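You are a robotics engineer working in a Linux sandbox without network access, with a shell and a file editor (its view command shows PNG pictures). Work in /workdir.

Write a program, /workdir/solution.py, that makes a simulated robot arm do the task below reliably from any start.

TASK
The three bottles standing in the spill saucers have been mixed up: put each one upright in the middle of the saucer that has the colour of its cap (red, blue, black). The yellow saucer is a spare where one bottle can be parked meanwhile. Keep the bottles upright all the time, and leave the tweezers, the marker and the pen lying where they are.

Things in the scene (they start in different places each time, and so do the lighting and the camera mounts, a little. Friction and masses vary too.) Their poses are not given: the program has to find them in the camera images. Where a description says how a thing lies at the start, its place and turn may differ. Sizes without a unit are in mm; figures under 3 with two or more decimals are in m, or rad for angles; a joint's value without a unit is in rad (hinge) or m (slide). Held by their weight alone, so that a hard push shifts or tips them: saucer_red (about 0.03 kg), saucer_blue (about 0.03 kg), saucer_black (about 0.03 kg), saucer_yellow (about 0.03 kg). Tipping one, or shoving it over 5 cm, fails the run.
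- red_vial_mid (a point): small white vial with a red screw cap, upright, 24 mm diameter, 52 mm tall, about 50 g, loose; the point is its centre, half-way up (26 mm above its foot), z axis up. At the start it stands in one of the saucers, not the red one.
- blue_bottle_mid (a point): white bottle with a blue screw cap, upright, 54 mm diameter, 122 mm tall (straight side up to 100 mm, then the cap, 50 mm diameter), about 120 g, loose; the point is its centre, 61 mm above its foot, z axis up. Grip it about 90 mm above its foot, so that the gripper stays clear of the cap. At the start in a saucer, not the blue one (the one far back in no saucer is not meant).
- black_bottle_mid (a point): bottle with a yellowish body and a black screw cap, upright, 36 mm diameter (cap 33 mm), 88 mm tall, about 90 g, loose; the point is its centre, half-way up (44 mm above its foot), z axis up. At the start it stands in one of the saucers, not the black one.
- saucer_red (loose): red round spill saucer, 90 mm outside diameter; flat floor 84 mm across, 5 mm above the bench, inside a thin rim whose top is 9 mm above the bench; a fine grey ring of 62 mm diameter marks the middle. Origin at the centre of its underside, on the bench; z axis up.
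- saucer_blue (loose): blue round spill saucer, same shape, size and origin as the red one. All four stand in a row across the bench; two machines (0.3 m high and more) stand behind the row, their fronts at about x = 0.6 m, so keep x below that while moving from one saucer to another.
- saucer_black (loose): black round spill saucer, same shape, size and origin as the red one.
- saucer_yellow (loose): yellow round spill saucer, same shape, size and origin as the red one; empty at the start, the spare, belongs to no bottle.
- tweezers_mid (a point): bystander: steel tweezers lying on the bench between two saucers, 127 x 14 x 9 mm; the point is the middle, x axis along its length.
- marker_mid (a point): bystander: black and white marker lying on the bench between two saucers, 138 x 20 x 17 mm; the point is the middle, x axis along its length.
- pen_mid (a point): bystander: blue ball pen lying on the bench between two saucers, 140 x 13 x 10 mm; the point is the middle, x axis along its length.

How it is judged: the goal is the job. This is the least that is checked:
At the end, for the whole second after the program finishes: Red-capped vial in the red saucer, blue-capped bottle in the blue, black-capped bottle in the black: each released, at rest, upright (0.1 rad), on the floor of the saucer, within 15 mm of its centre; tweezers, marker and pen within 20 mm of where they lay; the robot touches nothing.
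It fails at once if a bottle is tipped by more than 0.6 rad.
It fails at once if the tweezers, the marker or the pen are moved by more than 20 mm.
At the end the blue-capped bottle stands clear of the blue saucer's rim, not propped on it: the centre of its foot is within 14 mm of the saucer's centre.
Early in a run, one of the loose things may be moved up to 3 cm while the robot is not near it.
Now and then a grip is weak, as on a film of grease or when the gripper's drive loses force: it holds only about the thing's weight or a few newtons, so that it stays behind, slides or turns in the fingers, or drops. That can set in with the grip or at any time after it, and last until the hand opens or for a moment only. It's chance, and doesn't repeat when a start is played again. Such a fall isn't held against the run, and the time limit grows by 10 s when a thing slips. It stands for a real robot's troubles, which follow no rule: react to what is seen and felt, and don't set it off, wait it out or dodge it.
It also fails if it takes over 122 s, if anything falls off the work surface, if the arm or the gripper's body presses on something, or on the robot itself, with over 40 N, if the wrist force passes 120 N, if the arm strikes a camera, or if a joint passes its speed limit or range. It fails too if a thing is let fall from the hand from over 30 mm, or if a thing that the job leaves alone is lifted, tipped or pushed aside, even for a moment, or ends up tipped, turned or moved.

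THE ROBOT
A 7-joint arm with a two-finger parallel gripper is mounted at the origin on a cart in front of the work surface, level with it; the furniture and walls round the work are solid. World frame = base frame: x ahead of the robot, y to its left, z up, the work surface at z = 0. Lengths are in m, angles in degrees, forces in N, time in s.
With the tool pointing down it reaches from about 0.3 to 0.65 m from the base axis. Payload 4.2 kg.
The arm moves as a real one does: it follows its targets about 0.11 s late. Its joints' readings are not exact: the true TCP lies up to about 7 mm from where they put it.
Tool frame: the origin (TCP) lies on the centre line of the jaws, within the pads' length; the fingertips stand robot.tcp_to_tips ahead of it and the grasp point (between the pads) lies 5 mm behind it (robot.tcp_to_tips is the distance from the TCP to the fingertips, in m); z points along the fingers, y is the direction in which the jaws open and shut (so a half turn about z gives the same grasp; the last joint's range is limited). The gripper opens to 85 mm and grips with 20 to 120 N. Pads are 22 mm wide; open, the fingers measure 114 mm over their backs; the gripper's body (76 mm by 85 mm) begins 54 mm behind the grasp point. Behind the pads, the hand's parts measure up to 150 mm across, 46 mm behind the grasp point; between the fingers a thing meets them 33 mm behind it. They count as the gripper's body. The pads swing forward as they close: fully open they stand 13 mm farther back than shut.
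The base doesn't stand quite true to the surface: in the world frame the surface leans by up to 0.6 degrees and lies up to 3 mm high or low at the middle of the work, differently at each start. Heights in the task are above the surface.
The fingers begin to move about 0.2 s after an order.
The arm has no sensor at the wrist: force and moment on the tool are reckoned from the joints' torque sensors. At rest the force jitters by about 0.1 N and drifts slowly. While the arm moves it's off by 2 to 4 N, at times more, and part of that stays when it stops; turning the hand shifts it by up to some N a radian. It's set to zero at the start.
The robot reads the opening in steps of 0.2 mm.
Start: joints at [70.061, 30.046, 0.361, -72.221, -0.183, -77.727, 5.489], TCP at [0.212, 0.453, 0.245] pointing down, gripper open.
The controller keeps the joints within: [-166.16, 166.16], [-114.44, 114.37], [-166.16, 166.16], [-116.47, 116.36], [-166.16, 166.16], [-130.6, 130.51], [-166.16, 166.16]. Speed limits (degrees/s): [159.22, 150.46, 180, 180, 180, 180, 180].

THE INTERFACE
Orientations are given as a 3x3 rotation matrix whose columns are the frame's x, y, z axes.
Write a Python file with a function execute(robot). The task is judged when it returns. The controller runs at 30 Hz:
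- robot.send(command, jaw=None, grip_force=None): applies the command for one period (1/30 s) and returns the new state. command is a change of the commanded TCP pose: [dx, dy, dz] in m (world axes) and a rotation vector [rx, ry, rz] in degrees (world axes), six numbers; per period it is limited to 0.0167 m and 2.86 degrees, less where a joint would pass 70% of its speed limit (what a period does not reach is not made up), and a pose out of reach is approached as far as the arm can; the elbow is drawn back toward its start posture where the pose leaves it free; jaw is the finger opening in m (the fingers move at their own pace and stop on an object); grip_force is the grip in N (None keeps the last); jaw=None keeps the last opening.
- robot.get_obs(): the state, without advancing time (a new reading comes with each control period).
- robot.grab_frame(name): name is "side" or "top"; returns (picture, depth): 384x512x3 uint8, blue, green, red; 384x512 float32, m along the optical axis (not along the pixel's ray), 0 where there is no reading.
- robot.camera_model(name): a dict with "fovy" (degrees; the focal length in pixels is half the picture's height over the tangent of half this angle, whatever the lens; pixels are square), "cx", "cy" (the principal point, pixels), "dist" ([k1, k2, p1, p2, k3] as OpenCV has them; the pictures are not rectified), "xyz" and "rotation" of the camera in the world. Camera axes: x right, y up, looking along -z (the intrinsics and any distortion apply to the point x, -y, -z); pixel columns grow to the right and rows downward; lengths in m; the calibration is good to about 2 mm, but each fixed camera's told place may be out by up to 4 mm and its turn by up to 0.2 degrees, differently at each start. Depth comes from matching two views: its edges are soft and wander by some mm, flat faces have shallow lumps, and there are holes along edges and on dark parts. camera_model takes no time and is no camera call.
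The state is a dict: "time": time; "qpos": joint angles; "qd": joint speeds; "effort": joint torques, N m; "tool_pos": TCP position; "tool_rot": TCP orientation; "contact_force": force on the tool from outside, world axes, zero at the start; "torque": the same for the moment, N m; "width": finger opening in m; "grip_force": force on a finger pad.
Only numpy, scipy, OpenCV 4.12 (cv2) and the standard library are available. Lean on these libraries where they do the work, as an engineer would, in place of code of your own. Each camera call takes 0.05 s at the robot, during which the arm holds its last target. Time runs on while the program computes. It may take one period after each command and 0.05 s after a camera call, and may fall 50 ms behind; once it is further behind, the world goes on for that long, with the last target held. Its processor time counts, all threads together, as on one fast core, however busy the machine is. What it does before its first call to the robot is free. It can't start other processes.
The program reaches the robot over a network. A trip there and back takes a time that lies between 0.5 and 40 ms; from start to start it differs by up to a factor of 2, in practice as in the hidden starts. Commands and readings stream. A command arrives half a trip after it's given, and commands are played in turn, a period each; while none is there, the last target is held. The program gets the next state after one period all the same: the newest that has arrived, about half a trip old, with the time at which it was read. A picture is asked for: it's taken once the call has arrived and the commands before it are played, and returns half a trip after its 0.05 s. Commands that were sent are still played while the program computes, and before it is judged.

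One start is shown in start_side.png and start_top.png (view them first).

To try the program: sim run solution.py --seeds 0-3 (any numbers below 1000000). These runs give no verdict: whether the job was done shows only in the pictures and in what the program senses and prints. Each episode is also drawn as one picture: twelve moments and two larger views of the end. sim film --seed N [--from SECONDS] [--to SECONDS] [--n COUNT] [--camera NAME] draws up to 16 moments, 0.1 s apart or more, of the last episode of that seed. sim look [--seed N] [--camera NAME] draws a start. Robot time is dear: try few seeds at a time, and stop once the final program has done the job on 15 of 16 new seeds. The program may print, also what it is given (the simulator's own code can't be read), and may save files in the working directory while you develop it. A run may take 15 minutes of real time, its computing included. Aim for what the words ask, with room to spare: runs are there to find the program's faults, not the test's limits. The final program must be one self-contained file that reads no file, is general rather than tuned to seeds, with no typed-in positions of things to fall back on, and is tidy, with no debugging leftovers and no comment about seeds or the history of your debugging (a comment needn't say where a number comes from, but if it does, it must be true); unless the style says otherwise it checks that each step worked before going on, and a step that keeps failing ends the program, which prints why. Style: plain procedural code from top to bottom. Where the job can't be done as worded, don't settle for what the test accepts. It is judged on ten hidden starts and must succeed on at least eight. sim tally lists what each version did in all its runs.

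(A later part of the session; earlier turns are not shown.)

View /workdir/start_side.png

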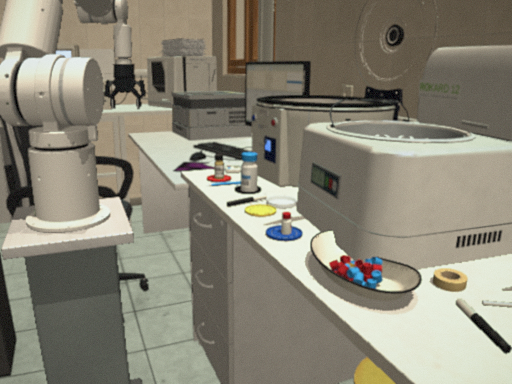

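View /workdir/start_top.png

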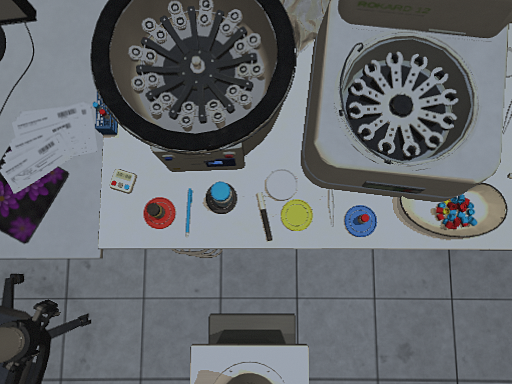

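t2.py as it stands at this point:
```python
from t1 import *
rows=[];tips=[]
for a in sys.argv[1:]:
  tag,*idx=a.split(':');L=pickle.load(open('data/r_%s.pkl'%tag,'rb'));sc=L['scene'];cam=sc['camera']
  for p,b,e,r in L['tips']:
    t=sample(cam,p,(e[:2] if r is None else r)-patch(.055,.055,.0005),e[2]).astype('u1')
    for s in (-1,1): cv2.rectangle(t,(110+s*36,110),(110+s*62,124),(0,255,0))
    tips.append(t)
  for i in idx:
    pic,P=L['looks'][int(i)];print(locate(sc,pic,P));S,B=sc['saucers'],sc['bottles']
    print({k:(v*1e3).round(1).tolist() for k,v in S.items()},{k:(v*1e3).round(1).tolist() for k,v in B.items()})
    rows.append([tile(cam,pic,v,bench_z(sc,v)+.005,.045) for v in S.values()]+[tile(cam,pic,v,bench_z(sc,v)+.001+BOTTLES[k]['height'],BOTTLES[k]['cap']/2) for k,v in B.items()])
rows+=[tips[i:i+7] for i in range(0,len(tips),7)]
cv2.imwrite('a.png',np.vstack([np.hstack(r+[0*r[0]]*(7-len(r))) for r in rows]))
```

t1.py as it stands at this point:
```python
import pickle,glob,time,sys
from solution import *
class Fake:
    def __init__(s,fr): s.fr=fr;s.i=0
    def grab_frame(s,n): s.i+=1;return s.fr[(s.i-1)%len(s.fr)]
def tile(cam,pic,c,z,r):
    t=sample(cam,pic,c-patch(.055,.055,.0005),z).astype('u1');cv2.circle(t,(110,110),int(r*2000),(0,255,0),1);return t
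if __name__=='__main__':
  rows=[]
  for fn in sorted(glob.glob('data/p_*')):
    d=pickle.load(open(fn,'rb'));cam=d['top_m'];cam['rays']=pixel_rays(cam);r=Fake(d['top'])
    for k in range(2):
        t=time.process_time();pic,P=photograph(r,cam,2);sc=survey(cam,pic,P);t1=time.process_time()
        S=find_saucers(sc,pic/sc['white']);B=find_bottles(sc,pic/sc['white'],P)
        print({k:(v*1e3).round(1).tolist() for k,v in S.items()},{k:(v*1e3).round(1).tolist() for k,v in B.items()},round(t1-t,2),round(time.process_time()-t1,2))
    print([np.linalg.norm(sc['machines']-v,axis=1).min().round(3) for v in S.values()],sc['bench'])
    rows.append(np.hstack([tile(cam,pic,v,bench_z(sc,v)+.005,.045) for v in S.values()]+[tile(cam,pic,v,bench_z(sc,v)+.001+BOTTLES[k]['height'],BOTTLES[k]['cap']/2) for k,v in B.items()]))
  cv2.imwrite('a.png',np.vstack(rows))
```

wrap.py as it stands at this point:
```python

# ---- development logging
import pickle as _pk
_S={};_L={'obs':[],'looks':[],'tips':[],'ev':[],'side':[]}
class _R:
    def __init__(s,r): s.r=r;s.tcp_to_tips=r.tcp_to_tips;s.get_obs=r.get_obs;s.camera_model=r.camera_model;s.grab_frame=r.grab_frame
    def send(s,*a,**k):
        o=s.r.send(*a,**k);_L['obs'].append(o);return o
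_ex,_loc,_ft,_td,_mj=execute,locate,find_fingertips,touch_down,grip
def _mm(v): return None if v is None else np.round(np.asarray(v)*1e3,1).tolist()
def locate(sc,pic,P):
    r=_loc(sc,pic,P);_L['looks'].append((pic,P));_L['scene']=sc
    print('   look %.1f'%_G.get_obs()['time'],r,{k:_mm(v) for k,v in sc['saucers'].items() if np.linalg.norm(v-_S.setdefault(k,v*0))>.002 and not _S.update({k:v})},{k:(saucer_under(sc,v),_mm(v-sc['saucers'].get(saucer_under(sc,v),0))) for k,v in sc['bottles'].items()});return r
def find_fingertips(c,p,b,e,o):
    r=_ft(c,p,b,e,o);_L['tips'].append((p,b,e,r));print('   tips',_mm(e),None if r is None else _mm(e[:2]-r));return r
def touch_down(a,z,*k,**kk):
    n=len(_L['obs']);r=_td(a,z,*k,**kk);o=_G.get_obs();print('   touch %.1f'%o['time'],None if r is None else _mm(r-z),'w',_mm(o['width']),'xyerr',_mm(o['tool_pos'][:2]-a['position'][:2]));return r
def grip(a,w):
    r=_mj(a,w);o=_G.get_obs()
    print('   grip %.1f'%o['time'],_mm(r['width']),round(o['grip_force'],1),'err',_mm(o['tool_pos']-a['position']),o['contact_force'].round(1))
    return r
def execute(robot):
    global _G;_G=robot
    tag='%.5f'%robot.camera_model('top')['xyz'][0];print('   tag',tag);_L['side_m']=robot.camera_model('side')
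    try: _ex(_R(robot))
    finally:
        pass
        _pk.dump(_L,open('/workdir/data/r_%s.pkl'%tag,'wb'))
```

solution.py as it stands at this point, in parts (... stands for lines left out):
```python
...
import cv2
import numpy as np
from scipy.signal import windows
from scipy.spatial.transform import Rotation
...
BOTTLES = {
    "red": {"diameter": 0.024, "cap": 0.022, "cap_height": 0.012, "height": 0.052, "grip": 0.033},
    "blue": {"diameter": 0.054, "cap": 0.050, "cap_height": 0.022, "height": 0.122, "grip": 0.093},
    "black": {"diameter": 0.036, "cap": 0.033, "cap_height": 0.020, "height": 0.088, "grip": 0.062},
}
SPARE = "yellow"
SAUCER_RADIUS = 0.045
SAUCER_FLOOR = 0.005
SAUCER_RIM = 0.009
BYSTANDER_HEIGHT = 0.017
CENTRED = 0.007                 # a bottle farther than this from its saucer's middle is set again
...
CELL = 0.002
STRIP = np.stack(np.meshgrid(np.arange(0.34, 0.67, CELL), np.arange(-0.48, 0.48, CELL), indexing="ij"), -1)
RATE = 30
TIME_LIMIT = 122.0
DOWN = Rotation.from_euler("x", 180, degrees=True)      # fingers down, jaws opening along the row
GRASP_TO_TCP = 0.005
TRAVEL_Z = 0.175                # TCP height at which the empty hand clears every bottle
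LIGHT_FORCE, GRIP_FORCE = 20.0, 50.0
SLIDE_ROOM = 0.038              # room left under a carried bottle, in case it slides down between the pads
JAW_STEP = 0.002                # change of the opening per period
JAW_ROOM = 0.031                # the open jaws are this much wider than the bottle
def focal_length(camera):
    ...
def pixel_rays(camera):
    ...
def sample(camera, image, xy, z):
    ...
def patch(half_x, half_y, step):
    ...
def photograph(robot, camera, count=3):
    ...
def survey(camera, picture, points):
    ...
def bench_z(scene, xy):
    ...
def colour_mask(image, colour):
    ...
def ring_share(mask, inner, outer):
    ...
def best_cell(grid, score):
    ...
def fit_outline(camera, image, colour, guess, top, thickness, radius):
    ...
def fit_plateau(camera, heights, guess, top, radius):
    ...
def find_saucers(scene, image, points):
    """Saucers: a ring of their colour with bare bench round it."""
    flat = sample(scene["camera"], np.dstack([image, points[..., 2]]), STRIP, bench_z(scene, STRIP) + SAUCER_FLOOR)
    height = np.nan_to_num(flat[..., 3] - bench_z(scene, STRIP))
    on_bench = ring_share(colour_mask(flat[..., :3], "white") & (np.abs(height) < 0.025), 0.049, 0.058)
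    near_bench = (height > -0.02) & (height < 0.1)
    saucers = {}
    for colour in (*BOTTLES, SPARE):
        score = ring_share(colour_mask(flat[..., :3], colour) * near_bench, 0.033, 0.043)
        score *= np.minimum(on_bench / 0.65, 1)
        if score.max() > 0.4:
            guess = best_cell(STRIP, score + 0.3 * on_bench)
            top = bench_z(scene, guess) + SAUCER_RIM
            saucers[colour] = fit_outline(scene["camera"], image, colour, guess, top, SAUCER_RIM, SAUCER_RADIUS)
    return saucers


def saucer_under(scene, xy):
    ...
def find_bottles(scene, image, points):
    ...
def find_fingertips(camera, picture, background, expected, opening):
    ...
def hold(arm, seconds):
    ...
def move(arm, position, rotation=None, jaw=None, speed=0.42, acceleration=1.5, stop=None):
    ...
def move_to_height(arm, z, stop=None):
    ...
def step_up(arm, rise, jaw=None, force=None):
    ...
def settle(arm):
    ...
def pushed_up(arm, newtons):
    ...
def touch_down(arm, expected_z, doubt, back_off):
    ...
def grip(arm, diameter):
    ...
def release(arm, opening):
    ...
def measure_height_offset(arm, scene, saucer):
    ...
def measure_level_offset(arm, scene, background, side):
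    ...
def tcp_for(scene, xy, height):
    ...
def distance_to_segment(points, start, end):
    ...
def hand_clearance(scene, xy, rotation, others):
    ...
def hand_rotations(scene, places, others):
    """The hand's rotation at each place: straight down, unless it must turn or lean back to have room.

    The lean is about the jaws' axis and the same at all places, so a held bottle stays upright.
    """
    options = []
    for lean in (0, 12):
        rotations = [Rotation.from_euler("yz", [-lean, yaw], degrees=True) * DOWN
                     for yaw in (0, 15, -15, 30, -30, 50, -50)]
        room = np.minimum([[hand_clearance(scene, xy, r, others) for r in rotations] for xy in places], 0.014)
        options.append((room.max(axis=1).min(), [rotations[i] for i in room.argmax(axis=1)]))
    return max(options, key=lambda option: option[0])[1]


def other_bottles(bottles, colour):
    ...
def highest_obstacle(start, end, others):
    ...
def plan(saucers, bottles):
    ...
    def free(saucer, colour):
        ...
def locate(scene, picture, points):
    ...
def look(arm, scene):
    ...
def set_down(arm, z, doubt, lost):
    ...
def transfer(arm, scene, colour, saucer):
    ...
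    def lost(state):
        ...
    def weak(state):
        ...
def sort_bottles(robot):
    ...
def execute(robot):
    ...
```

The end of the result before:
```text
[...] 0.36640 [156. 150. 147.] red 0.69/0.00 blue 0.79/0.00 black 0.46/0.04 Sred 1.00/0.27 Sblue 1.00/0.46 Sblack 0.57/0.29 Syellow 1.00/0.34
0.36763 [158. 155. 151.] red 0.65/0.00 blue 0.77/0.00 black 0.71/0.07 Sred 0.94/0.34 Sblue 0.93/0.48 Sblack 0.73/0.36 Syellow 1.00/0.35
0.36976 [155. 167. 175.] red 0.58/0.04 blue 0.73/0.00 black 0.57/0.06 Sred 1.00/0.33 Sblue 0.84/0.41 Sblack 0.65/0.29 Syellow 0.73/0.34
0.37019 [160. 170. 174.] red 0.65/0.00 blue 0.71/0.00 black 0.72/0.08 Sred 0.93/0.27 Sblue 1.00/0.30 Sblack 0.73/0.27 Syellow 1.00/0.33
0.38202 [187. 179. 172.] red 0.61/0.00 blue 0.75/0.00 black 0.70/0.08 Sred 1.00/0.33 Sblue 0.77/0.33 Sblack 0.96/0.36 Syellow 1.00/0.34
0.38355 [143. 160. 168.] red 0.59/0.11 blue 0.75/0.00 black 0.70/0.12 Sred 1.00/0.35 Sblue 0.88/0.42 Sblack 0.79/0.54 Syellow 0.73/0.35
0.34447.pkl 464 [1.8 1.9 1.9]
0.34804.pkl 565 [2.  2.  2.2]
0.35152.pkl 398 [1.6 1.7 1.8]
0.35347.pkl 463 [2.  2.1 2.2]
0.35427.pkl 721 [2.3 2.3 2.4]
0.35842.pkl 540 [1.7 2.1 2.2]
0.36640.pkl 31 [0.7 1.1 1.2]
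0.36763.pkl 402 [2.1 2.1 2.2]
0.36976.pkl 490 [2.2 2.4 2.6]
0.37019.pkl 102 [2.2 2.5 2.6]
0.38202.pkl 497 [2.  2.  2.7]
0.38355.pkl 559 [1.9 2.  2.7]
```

```bash
cd /workdir; sed -i 's/if score.max() > 0.4:/if score.max() > 0.52:/' solution.py; cat solution.py wrap.py > dev.py; sim run dev.py --seeds 6,12,13,14 | grep -v -e tips -e drawn; sed 's/for lean in (0, 12)/for lean in (12,)/; s/for yaw in (0, 15, -15,/for yaw in (15, 0, -15,/' dev.py > dev_lean.py; sim run dev_lean.py --seeds 2
```

```text
seed 6: ran (76.03 s, 0.61 s of it while the program computed)
  peaks (forces smoothed over 0.04 s; joint_speed as a share of its limit): {'wrist_N': 24.07, 'joint_speed': 0.47}
  printed:
       tag 0.36640
       look 0.3 [] {'red': [491.5, -103.0], 'blue': [469.5, -269.5], 'black': [542.0, 106.0], 'yellow': [472.5, 313.0]} {'red': ('blue', [5.1, 1.9]), 'blue': ('black', [3.2, -4.7]), 'black': ('red', [0.7, 0.6])}
       touch 5.3 5.7 w 0.0 xyerr [-0.0, 0.1]
       look 12.0 [] {} {'red': ('blue', [4.9, 2.0]), 'blue': ('black', [3.2, -4.6]), 'black': ('red', [0.5, 0.9])}
       grip 15.9 49.7 51.8 err [-1.4, 0.4, -3.8] [ 1.7 -2.6 -1.6]
       touch 20.6 0.9 w 49.7 xyerr [-0.2, 0.4]
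    20.6 s: blue-capped bottle to the yellow saucer: set down
       look 23.5 [] {} {'red': ('blue', [5.2, 1.7]), 'blue': ('yellow', [0.8, -1.4]), 'black': ('red', [0.5, 0.9])}
       grip 28.9 33.3 51.0 err [-0.9, 0.8, -1.6] [-0.5 -3.3 -1. ]
       touch 34.0 -0.2 w 33.3 xyerr [0.0, -0.1]
    34.0 s: black-capped bottle to the black saucer: set down
       look 37.1 [] {} {'red': ('blue', [5.1, 1.5]), 'blue': ('yellow', [0.7, -1.8]), 'black': ('black', [0.9, -3.9])}
       grip 42.0 21.9 50.7 err [-0.7, -1.9, 0.8] [-0.2 -2.  -1.8]
       touch 47.2 0.0 w 21.9 xyerr [-0.4, -1.7]
    47.2 s: red-capped bottle to the red saucer: set down
       look 50.4 [] {} {'red': ('red', [2.1, -2.8]), 'blue': ('yellow', [0.8, -1.7]), 'black': ('black', [0.3, -4.5])}
       grip 55.6 51.5 25.2 err [-0.2, -0.9, -3.1] [ 0.6 -2.7 -1.9]
       touch 57.9 None w 52.0 xyerr [-0.4, -0.4]
    57.9 s: blue-capped bottle to the blue saucer: the grip was weak, so it was put back
       look 60.6 [] {} {'red': ('red', [1.7, -2.6]), 'blue': ('yellow', [0.8, -4.7]), 'black': ('black', [2.0, -3.6])}
       grip 64.7 49.5 51.7 err [0.1, -2.8, -3.3] [-0.6 -1.9 -2.1]
       touch 71.6 1.0 w 49.5 xyerr [1.3, -1.6]
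    71.6 s: blue-capped bottle to the blue saucer: set down
       look 74.6 [] {} {'red': ('red', [1.8, -2.5]), 'blue': ('blue', [-0.1, 0.2]), 'black': ('black', [0.8, -2.4])}
    The red-capped bottle stands 3.0 mm from the middle of its saucer.
    The blue-capped bottle stands 0.3 mm from the middle of its saucer.
    The black-capped bottle stands 2.6 mm from the middle of its saucer.
seed 12: ran (75.76 s, 0.61 s of it while the program computed)
  peaks (forces smoothed over 0.04 s; joint_speed as a share of its limit): {'wrist_N': 16.86, 'joint_speed': 0.48}
  printed:
       tag 0.34423
       look 0.3 [] {'red': [468.0, -170.0], 'blue': [477.5, 304.5], 'black': [498.0, 8.5], 'yellow': [469.0, -355.0]} {'red': ('blue', [2.9, 2.5]), 'blue': ('black', [3.9, 0.2]), 'black': ('red', [3.9, 1.8])}
       touch 6.1 5.8 w -0.0 xyerr [0.1, 0.2]
       look 12.1 [] {} {'red': ('blue', [2.6, 2.4]), 'blue': ('black', [4.0, -0.0]), 'black': ('red', [3.8, 1.7])}
       grip 16.3 34.0 28.5 err [0.6, 0.2, 0.8] [-0.2  0.6 -0.6]
       touch 18.5 None w 34.2 xyerr [0.1, 0.3]
    18.5 s: black-capped bottle to the yellow saucer: the grip was weak, so it was put back
       look 21.6 [] {} {'red': ('blue', [2.5, 2.5]), 'blue': ('black', [4.1, 0.3]), 'black': ('red', [4.1, 4.7])}
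       grip 25.3 33.3 51.1 err [-0.7, 1.7, -1.7] [-3.3  0.3 -2.1]
       touch 30.1 1.7 w 33.3 xyerr [0.2, 0.3]
    30.1 s: black-capped bottle to the yellow saucer: set down
       look 33.4 [] {} {'red': ('blue', [3.0, 2.7]), 'blue': ('black', [4.1, 0.2]), 'black': ('yellow', [-0.5, 4.3])}
       grip 37.8 21.9 50.7 err [0.2, 0.3, -0.5] [-1.4  0.5 -1.2]
       touch 44.6 0.8 w 21.9 xyerr [0.4, 1.2]
    44.6 s: red-capped bottle to the red saucer: set down
       look 47.8 [] {} {'red': ('red', [0.5, 2.3]), 'blue': ('black', [4.1, 0.2]), 'black': ('yellow', [-0.2, 4.6])}
       grip 51.4 49.5 53.3 err [-0.7, -0.1, -2.0] [-1.2  1.2 -2.7]
       touch 56.6 1.0 w 49.5 xyerr [0.2, 0.2]
    56.6 s: blue-capped bottle to the blue saucer: set down
       look 59.4 [] {} {'red': ('red', [0.6, 2.2]), 'blue': ('blue', [0.1, -3.1]), 'black': ('yellow', [-0.4, 4.3])}
       grip 64.8 33.3 51.3 err [-1.3, -1.7, 1.1] [-1.4  1.3 -1.6]
       touch 71.4 -0.9 w 33.3 xyerr [-0.7, -2.1]
    71.4 s: black-capped bottle to the black saucer: set down
       look 74.4 [] {} {'red': ('red', [0.5, 2.6]), 'blue': ('blue', [0.2, -3.2]), 'black': ('black', [0.2, -1.4])}
    The red-capped bottle stands 2.7 mm from the middle of its saucer.
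    The blue-capped bottle stands 3.2 mm from the middle of its saucer.
    The black-capped bottle stands 1.4 mm from the middle of its saucer.
seed 13: ran (80.79 s, 0.62 s of it while the program computed)
  peaks (forces smoothed over 0.04 s; joint_speed as a share of its limit): {'wrist_N': 17.8, 'joint_speed': 0.47}
  printed:
       tag 0.37955
       look 0.3 [] {'red': [490.0, -117.0], 'blue': [485.0, -304.5], 'black': [507.0, 280.5], 'yellow': [532.0, 103.0]} {'red': ('blue', [0.7, -7.2]), 'blue': ('black', [-5.2, -2.7]), 'black': ('red', [-1.0, 1.4])}
       touch 8.6 -7.1 w 0.0 xyerr [0.2, 0.2]
       look 14.7 [] {} {'red': ('blue', [0.6, -7.1]), 'blue': ('black', [-5.5, -2.8]), 'black': ('red', [0.2, 1.2])}
       grip 18.4 33.3 51.3 err [-1.4, 0.1, -2.0] [ 2.5  2.2 -1.3]
       touch 23.3 1.3 w 33.3 xyerr [0.3, 0.2]
    23.3 s: black-capped bottle to the yellow saucer: set down
       look 26.4 [] {} {'red': ('blue', [0.5, -7.1]), 'blue': ('black', [-5.0, -2.8]), 'black': ('yellow', [-1.3, -1.9])}
       grip 31.5 21.7 50.8 err [-0.5, -1.9, 1.2] [ 2.6  1.1 -0.5]
       touch 36.7 0.3 w 21.7 xyerr [-0.7, -2.2]
    36.7 s: red-capped bottle to the red saucer: set down
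       look 39.9 [] {} {'red': ('red', [0.9, -2.7]), 'blue': ('black', [-5.0, -2.4]), 'black': ('yellow', [-1.6, -2.0])}
       grip 44.5 49.5 53.5 err [-0.6, 1.5, -0.0] [ 2.7  2.1 -1.8]
       touch 51.9 0.2 w 49.5 xyerr [-0.5, 1.7]
    51.9 s: blue-capped bottle to the blue saucer: set down
       look 55.1 [] {'black': [506.5, 278.5]} {'red': ('red', [1.0, -2.9]), 'blue': ('blue', [3.7, 6.0]), 'black': ('yellow', [-1.5, -2.2])}
       grip 59.4 49.5 52.0 err [0.3, 1.0, 0.1] [ 1.3  1.9 -1.3]
       touch 63.8 0.9 w 49.5 xyerr [-0.5, -1.3]
    63.8 s: blue-capped bottle to the blue saucer: set down
       look 66.9 [] {} {'red': ('red', [0.9, -2.9]), 'blue': ('blue', [0.2, 1.0]), 'black': ('yellow', [-1.5, -2.2])}
       grip 71.4 33.3 51.2 err [-0.0, 0.4, 0.5] [ 2.8  2.8 -1.4]
       touch 76.4 1.8 w 33.3 xyerr [0.1, 0.3]
    76.4 s: black-capped bottle to the black saucer: set down
       look 79.4 [] {} {'red': ('red', [1.1, -2.9]), 'blue': ('blue', [0.1, 0.8]), 'black': ('black', [1.5, 0.4])}
    The red-capped bottle stands 3.0 mm from the middle of its saucer.
    The blue-capped bottle stands 0.8 mm from the middle of its saucer.
    The black-capped bottle stands 1.6 mm from the middle of its saucer.
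seed 14: stopped at 102.06 s: the program stopped with an error, or used up its computing time (102.06 s, 0.87 s of it while the program computed)
  peaks (forces smoothed over 0.04 s; joint_speed as a share of its limit): {'wrist_N': 16.49, 'joint_speed': 0.53}
  printed:
    Traceback (most recent call last):
      File "/workdir/dev.py", line 555, in execute
        _pk.dump(_L,open('/workdir/data/r_%s.pkl'%tag,'wb'))
        ~~~~~~~~^^^^^^^^^^^^^^^^^^^^^^^^^^^^^^^^^^^^^^^^^^^^
    OSError: [Errno 27] File too large
       tag 0.34151
       look 0.3 [] {'red': [487.5, -119.5], 'blue': [506.5, 95.0], 'black': [499.5, 294.0], 'yellow': [484.0, -366.0]} {'red': ('blue', [3.8, 0.3]), 'blue': ('black', [1.6, -5.4]), 'black': ('red', [-0.2, 4.6])}
       touch 6.2 5.6 w 0.0 xyerr [0.1, 0.2]
       look 12.0 [] {'black': [510.5, 305.5]} {'red': ('blue', [3.7, 0.0]), 'blue': ('black', [-10.0, -16.6]), 'black': ('red', [-0.0, 4.8])}
       grip 16.0 33.3 51.2 err [0.6, 0.2, 0.8] [-1.4  2.2 -2.8]
       touch 21.2 0.7 w 33.3 xyerr [0.1, 0.2]
    21.2 s: black-capped bottle to the yellow saucer: set down
       look 24.5 [] {'black': [500.0, 294.5]} {'red': ('blue', [4.0, -0.2]), 'blue': ('black', [0.8, -5.6]), 'black': ('yellow', [11.5, 4.8])}
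       grip 28.6 20.3 47.2 err [0.3, 0.3, -0.1] [-0.6  1.6 -1.9]
       touch 33.8 -0.1 w 20.3 xyerr [0.1, 0.2]
    33.8 s: red-capped bottle to the red saucer: set down
       look 36.9 [] {} {'red': ('red', [9.8, -3.1]), 'blue': ('black', [1.6, -5.2]), 'black': ('yellow', [11.6, 5.1])}
       grip 40.8 23.3 3.2 err [-1.6, 0.8, -1.4] [-0.4  2.2 -1.8]
       touch 43.0 None w 23.3 xyerr [-0.1, -0.5]
    43.0 s: red-capped bottle to the red saucer: the grip was weak, so it was put back
       look 46.1 [] {} {'red': ('red', [10.2, -5.7]), 'blue': ('black', [1.3, -5.3]), 'black': ('yellow', [11.3, 4.2])}
       grip 50.0 21.7 50.7 err [-1.6, 0.9, -1.8] [ 0.1  1.2 -1.2]
       touch 54.3 0.8 w 21.7 xyerr [0.2, 0.3]
    54.3 s: red-capped bottle to the red saucer: set down
       look 57.4 [] {} {'red': ('red', [-0.1, -2.4]), 'blue': ('black', [1.2, -5.0]), 'black': ('yellow', [11.4, 5.3])}
       grip 61.4 41.0 1.1 err [0.2, 0.3, -0.6] [-1.3  0.6 -1.6]
    61.5 s: blue-capped bottle to the blue saucer: the fingers closed to 41.0 mm
       look 64.4 [] {} {'red': ('red', [-0.3, -2.6]), 'blue': ('black', [-6.1, -5.9]), 'black': ('yellow', [11.4, 4.8])}
       grip 68.5 41.7 26.0 err [0.8, -2.0, -0.5] [ 1. -0. -2.]
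    68.5 s: blue-capped bottle to the blue saucer: the fingers closed to 41.7 mm
       look 71.5 [] {'black': [497.0, 290.5]} {'red': ('red', [-0.0, -2.0]), 'blue': ('black', [-8.6, -4.3]), 'black': ('yellow', [11.4, 4.2])}
       grip 75.5 41.7 32.3 err [-2.1, 1.1, -2.4] [ 1.1  0.9 -2. ]
    75.6 s: blue-capped bottle to the blue saucer: the fingers closed to 41.7 mm
       look 78.5 [] {} {'red': ('red', [-0.4, -2.1]), 'blue': ('black', [-10.7, -6.8]), 'black': ('yellow', [11.6, 4.7])}
       grip 82.5 44.2 43.9 err [0.5, -2.2, -1.7] [-0.3 -0.1 -2.8]
       touch 83.9 1.4 w 44.2 xyerr [0.8, -0.7]
    83.9 s: blue-capped bottle to the blue saucer: the fingers closed to 44.2 mm
       look 86.8 [] {'black': [495.5, 285.0]} {'red': ('red', [-0.2, -2.4]), 'blue': ('black', [-12.8, -7.8]), 'black': ('yellow', [11.2, 4.5])}
       grip 90.8 43.5 45.3 err [0.3, -2.2, -1.9] [-0.3  1.8 -2.5]
       touch 92.3 0.9 w 43.8 xyerr [1.2, -1.5]
    92.3 s: blue-capped bottle to the blue saucer: the fingers closed to 43.5 mm
       look 95.1 [] {'black': [491.5, 280.5]} {'red': ('red', [-0.5, -2.1]), 'blue': ('black', [-6.6, -10.3]), 'black': ('yellow', [11.6, 4.8])}
       grip 99.1 41.0 0.0 err [0.2, -2.2, -1.9] [-0.6  0.4 -1.6]
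    99.2 s: blue-capped bottle to the blue saucer: the fingers closed to 41.0 mm
       look 102.1 [] {'black': [491.0, 277.5]} {'red': ('red', [-0.1, -2.6]), 'blue': ('black', [6.8, -8.9]), 'black': ('yellow', [11.3, 4.2])}
    Stopped: the blue-capped bottle is still not in place after six grips.
4 run
seed 2: ran (66.97 s, 0.47 s of it while the program computed)
  peaks (forces smoothed over 0.04 s; joint_speed as a share of its limit): {'wrist_N': 16.92, 'joint_speed': 0.49}
  printed:
       tag 0.35427
       look 0.3 [] {'red': [533.0, 80.5], 'blue': [487.5, -136.0], 'black': [479.0, -351.0], 'yellow': [490.5, 291.5]} {'red': ('blue', [0.4, 4.4]), 'blue': ('black', [1.7, -4.7]), 'black': ('red', [1.8, -0.3])}
       touch 6.2 1.4 w -0.0 xyerr [0.2, 0.2]
       tips [525.9, 206.4, 168.9] [-3.5, 4.0]
       tips [521.5, -258.2, 169.4] [3.0, 5.5]
       look 12.1 [] {} {'red': ('blue', [0.5, 4.2]), 'blue': ('black', [1.8, -4.7]), 'black': ('red', [1.3, -0.4])}
       grip 16.1 33.5 51.3 err [-0.0, 0.1, -0.2] [-1.4 -1.2 -0.3]
       touch 21.2 0.4 w 33.5 xyerr [0.5, 0.1]
    21.2 s: black-capped bottle to the yellow saucer: set down
       look 24.2 [] {} {'red': ('blue', [0.4, 4.2]), 'blue': ('black', [1.7, -4.7]), 'black': ('yellow', [0.1, -3.5])}
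       grip 28.7 21.7 50.8 err [-0.5, 1.3, -0.5] [ 0.5 -2.2 -1.1]
       touch 34.0 -0.0 w 21.7 xyerr [0.3, 0.2]
    34.0 s: red-capped bottle to the red saucer: set down
       look 37.1 [] {} {'red': ('red', [0.6, -0.4]), 'blue': ('black', [1.5, -4.4]), 'black': ('yellow', [0.0, -3.4])}
       grip 42.0 50.4 52.5 err [-0.1, -1.8, 1.2] [-1.6 -0.5 -2.8]
       touch 47.6 -0.9 w 50.4 xyerr [0.2, -2.0]
    47.6 s: blue-capped bottle to the blue saucer: set down
       look 50.5 [] {} {'red': ('red', [1.0, -0.5]), 'blue': ('blue', [0.9, -2.9]), 'black': ('yellow', [0.0, -3.5])}
       grip 55.3 33.3 51.3 err [0.1, 0.0, -0.4] [-1.6 -0.2 -1.5]
       touch 62.2 2.0 w 33.3 xyerr [-0.1, -0.1]
    62.2 s: black-capped bottle to the black saucer: set down
       look 65.6 [] {} {'red': ('red', [0.8, -0.4]), 'blue': ('blue', [1.2, -3.3]), 'black': ('black', [2.2, 2.6])}
    The red-capped bottle stands 0.9 mm from the middle of its saucer.
    The blue-capped bottle stands 3.5 mm from the middle of its saucer.
    The black-capped bottle stands 3.4 mm from the middle of its saucer.
seed 2 drawn, picture: /workdir/pics/film_25_2.png
1 run
```

```bash
cd /workdir; rm data/r_0.34151.pkl; sed -i "s/_L\['looks'\].append((pic,P))/_L['looks'].append((pic,P));_L['looks'][3:-5]=[]/" wrap.py; cat solution.py wrap.py > dev.py; (cat dev.py; echo 'def transfer(*a): raise RuntimeError("calibration only")') > dev_cal.py; sim run dev_cal.py --seeds 14; python3 t2.py 0.34151:0:1 0.37955 0.34423 0.36640 0.34447 0.36976 0.35347; python3 - <<'E'
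import pickle,cv2,numpy as np
L=pickle.load(open('data/r_0.34151.pkl','rb'))
I=[L['looks'][0][0],L['looks'][1][0]]+[t[0] for t in L['tips']][-2:]
I=[cv2.resize(i[130:290,90:420].astype('u1'),None,fx=2.5,fy=2.5) for i in I]
cv2.imwrite('b.png',np.vstack([np.hstack(I[:2]),np.hstack(I[2:])]))
E
```

View /workdir/a.png

View /workdir/b.png

```text
seed 14: ran (13.25 s, 0.14 s of it while the program computed)
  peaks (forces smoothed over 0.04 s; joint_speed as a share of its limit): {'wrist_N': 7.02, 'joint_speed': 0.53}
  printed:
       tag 0.34151
       look 0.3 [] {'red': [487.5, -119.5], 'blue': [506.5, 95.0], 'black': [499.5, 294.0], 'yellow': [484.0, -366.0]} {'red': ('blue', [3.8, 0.3]), 'blue': ('black', [1.6, -5.4]), 'black': ('red', [-0.2, 4.6])}
       touch 6.2 5.6 w 0.0 xyerr [0.1, 0.2]
       tips [503.8, -239.7, 167.2] [6.0, 1.5]
       tips [524.3, 163.3, 163.3] [-16.0, -5.0]
       look 11.9 [] {'black': [510.5, 305.5]} {'red': ('blue', [3.7, -0.2]), 'blue': ('black', [-10.0, -16.6]), 'black': ('red', [-0.2, 5.0])}
    Stopped: calibration only.
seed 14 drawn, picture: /workdir/pics/film_26_14.png
1 run
[]
{'red': [487.5, -119.5], 'blue': [506.5, 95.0], 'black': [499.5, 294.0], 'yellow': [484.0, -366.0]} {'red': [510.3, 95.3], 'blue': [501.1, 288.6], 'black': [487.3, -114.9]}
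[]
{'red': [487.5, -119.5], 'blue': [506.5, 95.0], 'black': [510.5, 305.5], 'yellow': [484.5, -366.0]} {'red': [510.2, 94.8], 'blue': [500.5, 288.9], 'black': [487.3, -114.5]}
```

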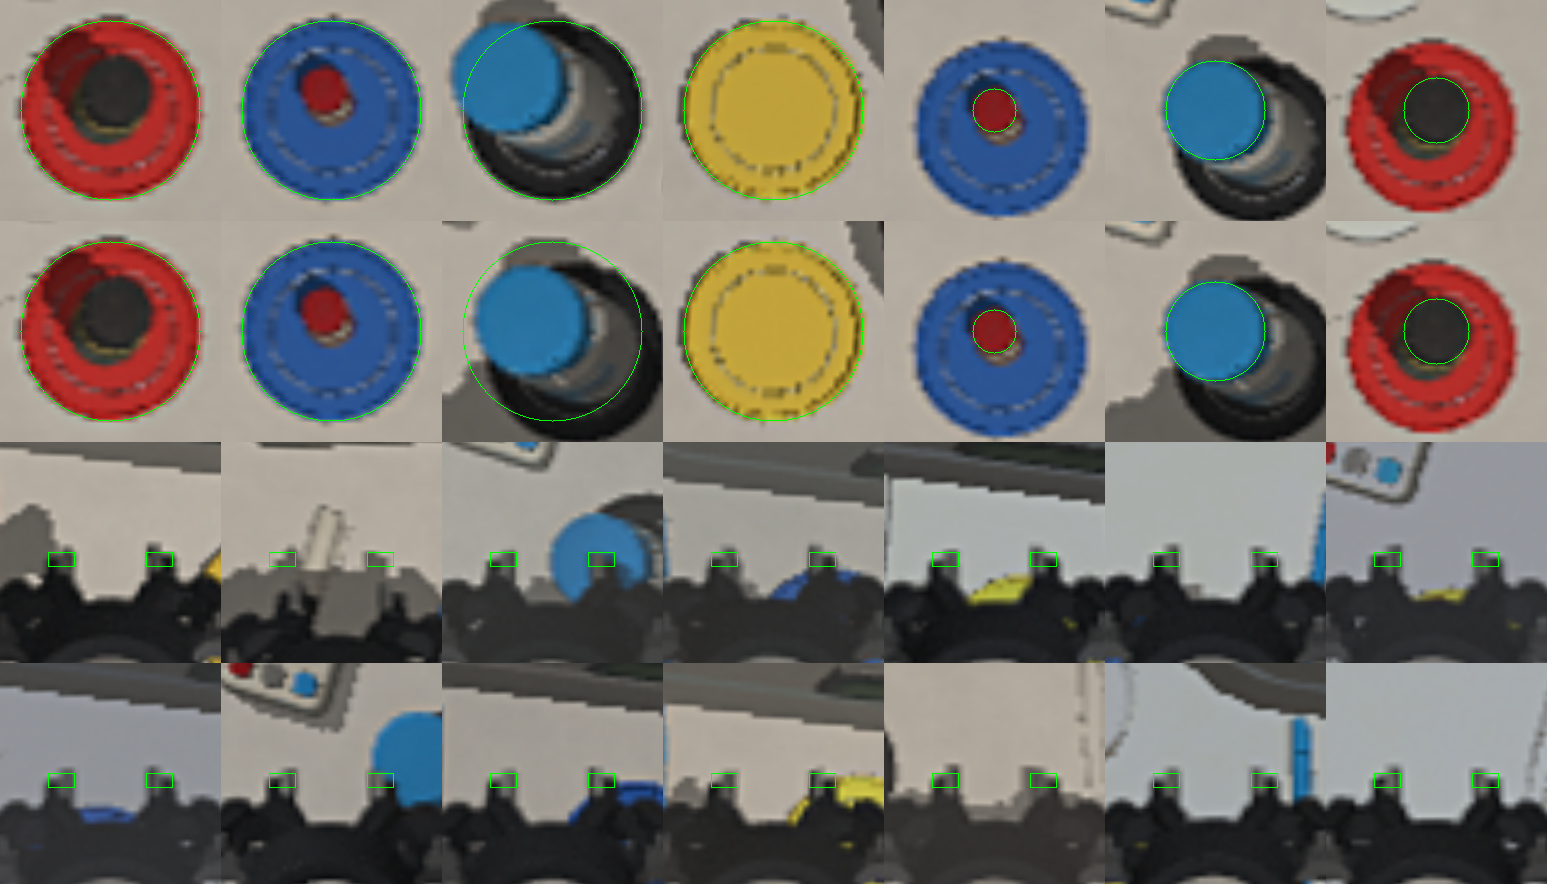

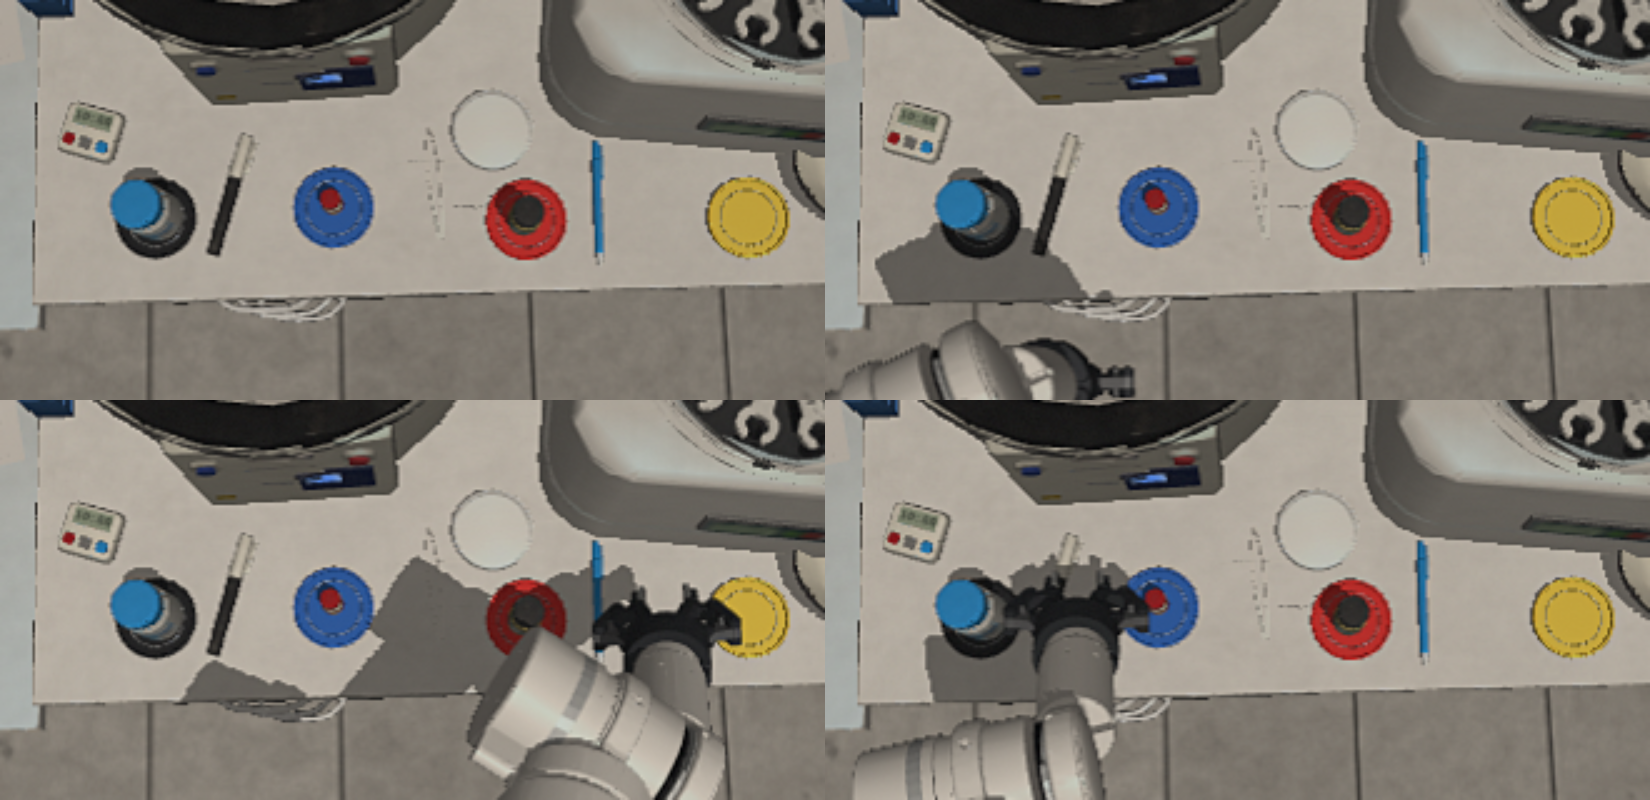

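```bash
cd /workdir; cat > t6.py <<'E'
from t1 import *
V=[]
for fn in sorted(glob.glob('data/r_*')):
  L=pickle.load(open(fn,'rb'));sc=L['scene'];cam=sc['camera']
  for p,b,e,r in L['tips']:
    if r is None or abs(e[0]-r[0])>.015: continue
    v=sample(cam,(p/sc['white']).max(-1),r-patch(.04,.06,.0005),e[2]);d=np.percentile(v,10)
    V.append(np.clip((v-d)/(.38*(1-d)),0,1))
im=cv2.cvtColor(cv2.resize((np.mean(V,0)*255).astype('u1'),None,fx=6,fy=6),8)
for k in range(-60,61,10): cv2.line(im,(723+k*12,0),(723+k*12,999),(0,200*(k!=0),255));cv2.line(im,(0,483+k*12),(1500,483+k*12),(0,200*(k!=0),255))
cv2.imwrite('a.png',im);print(len(V))
E
python3 t6.py
```

View /workdir/a.png

```text
29
```

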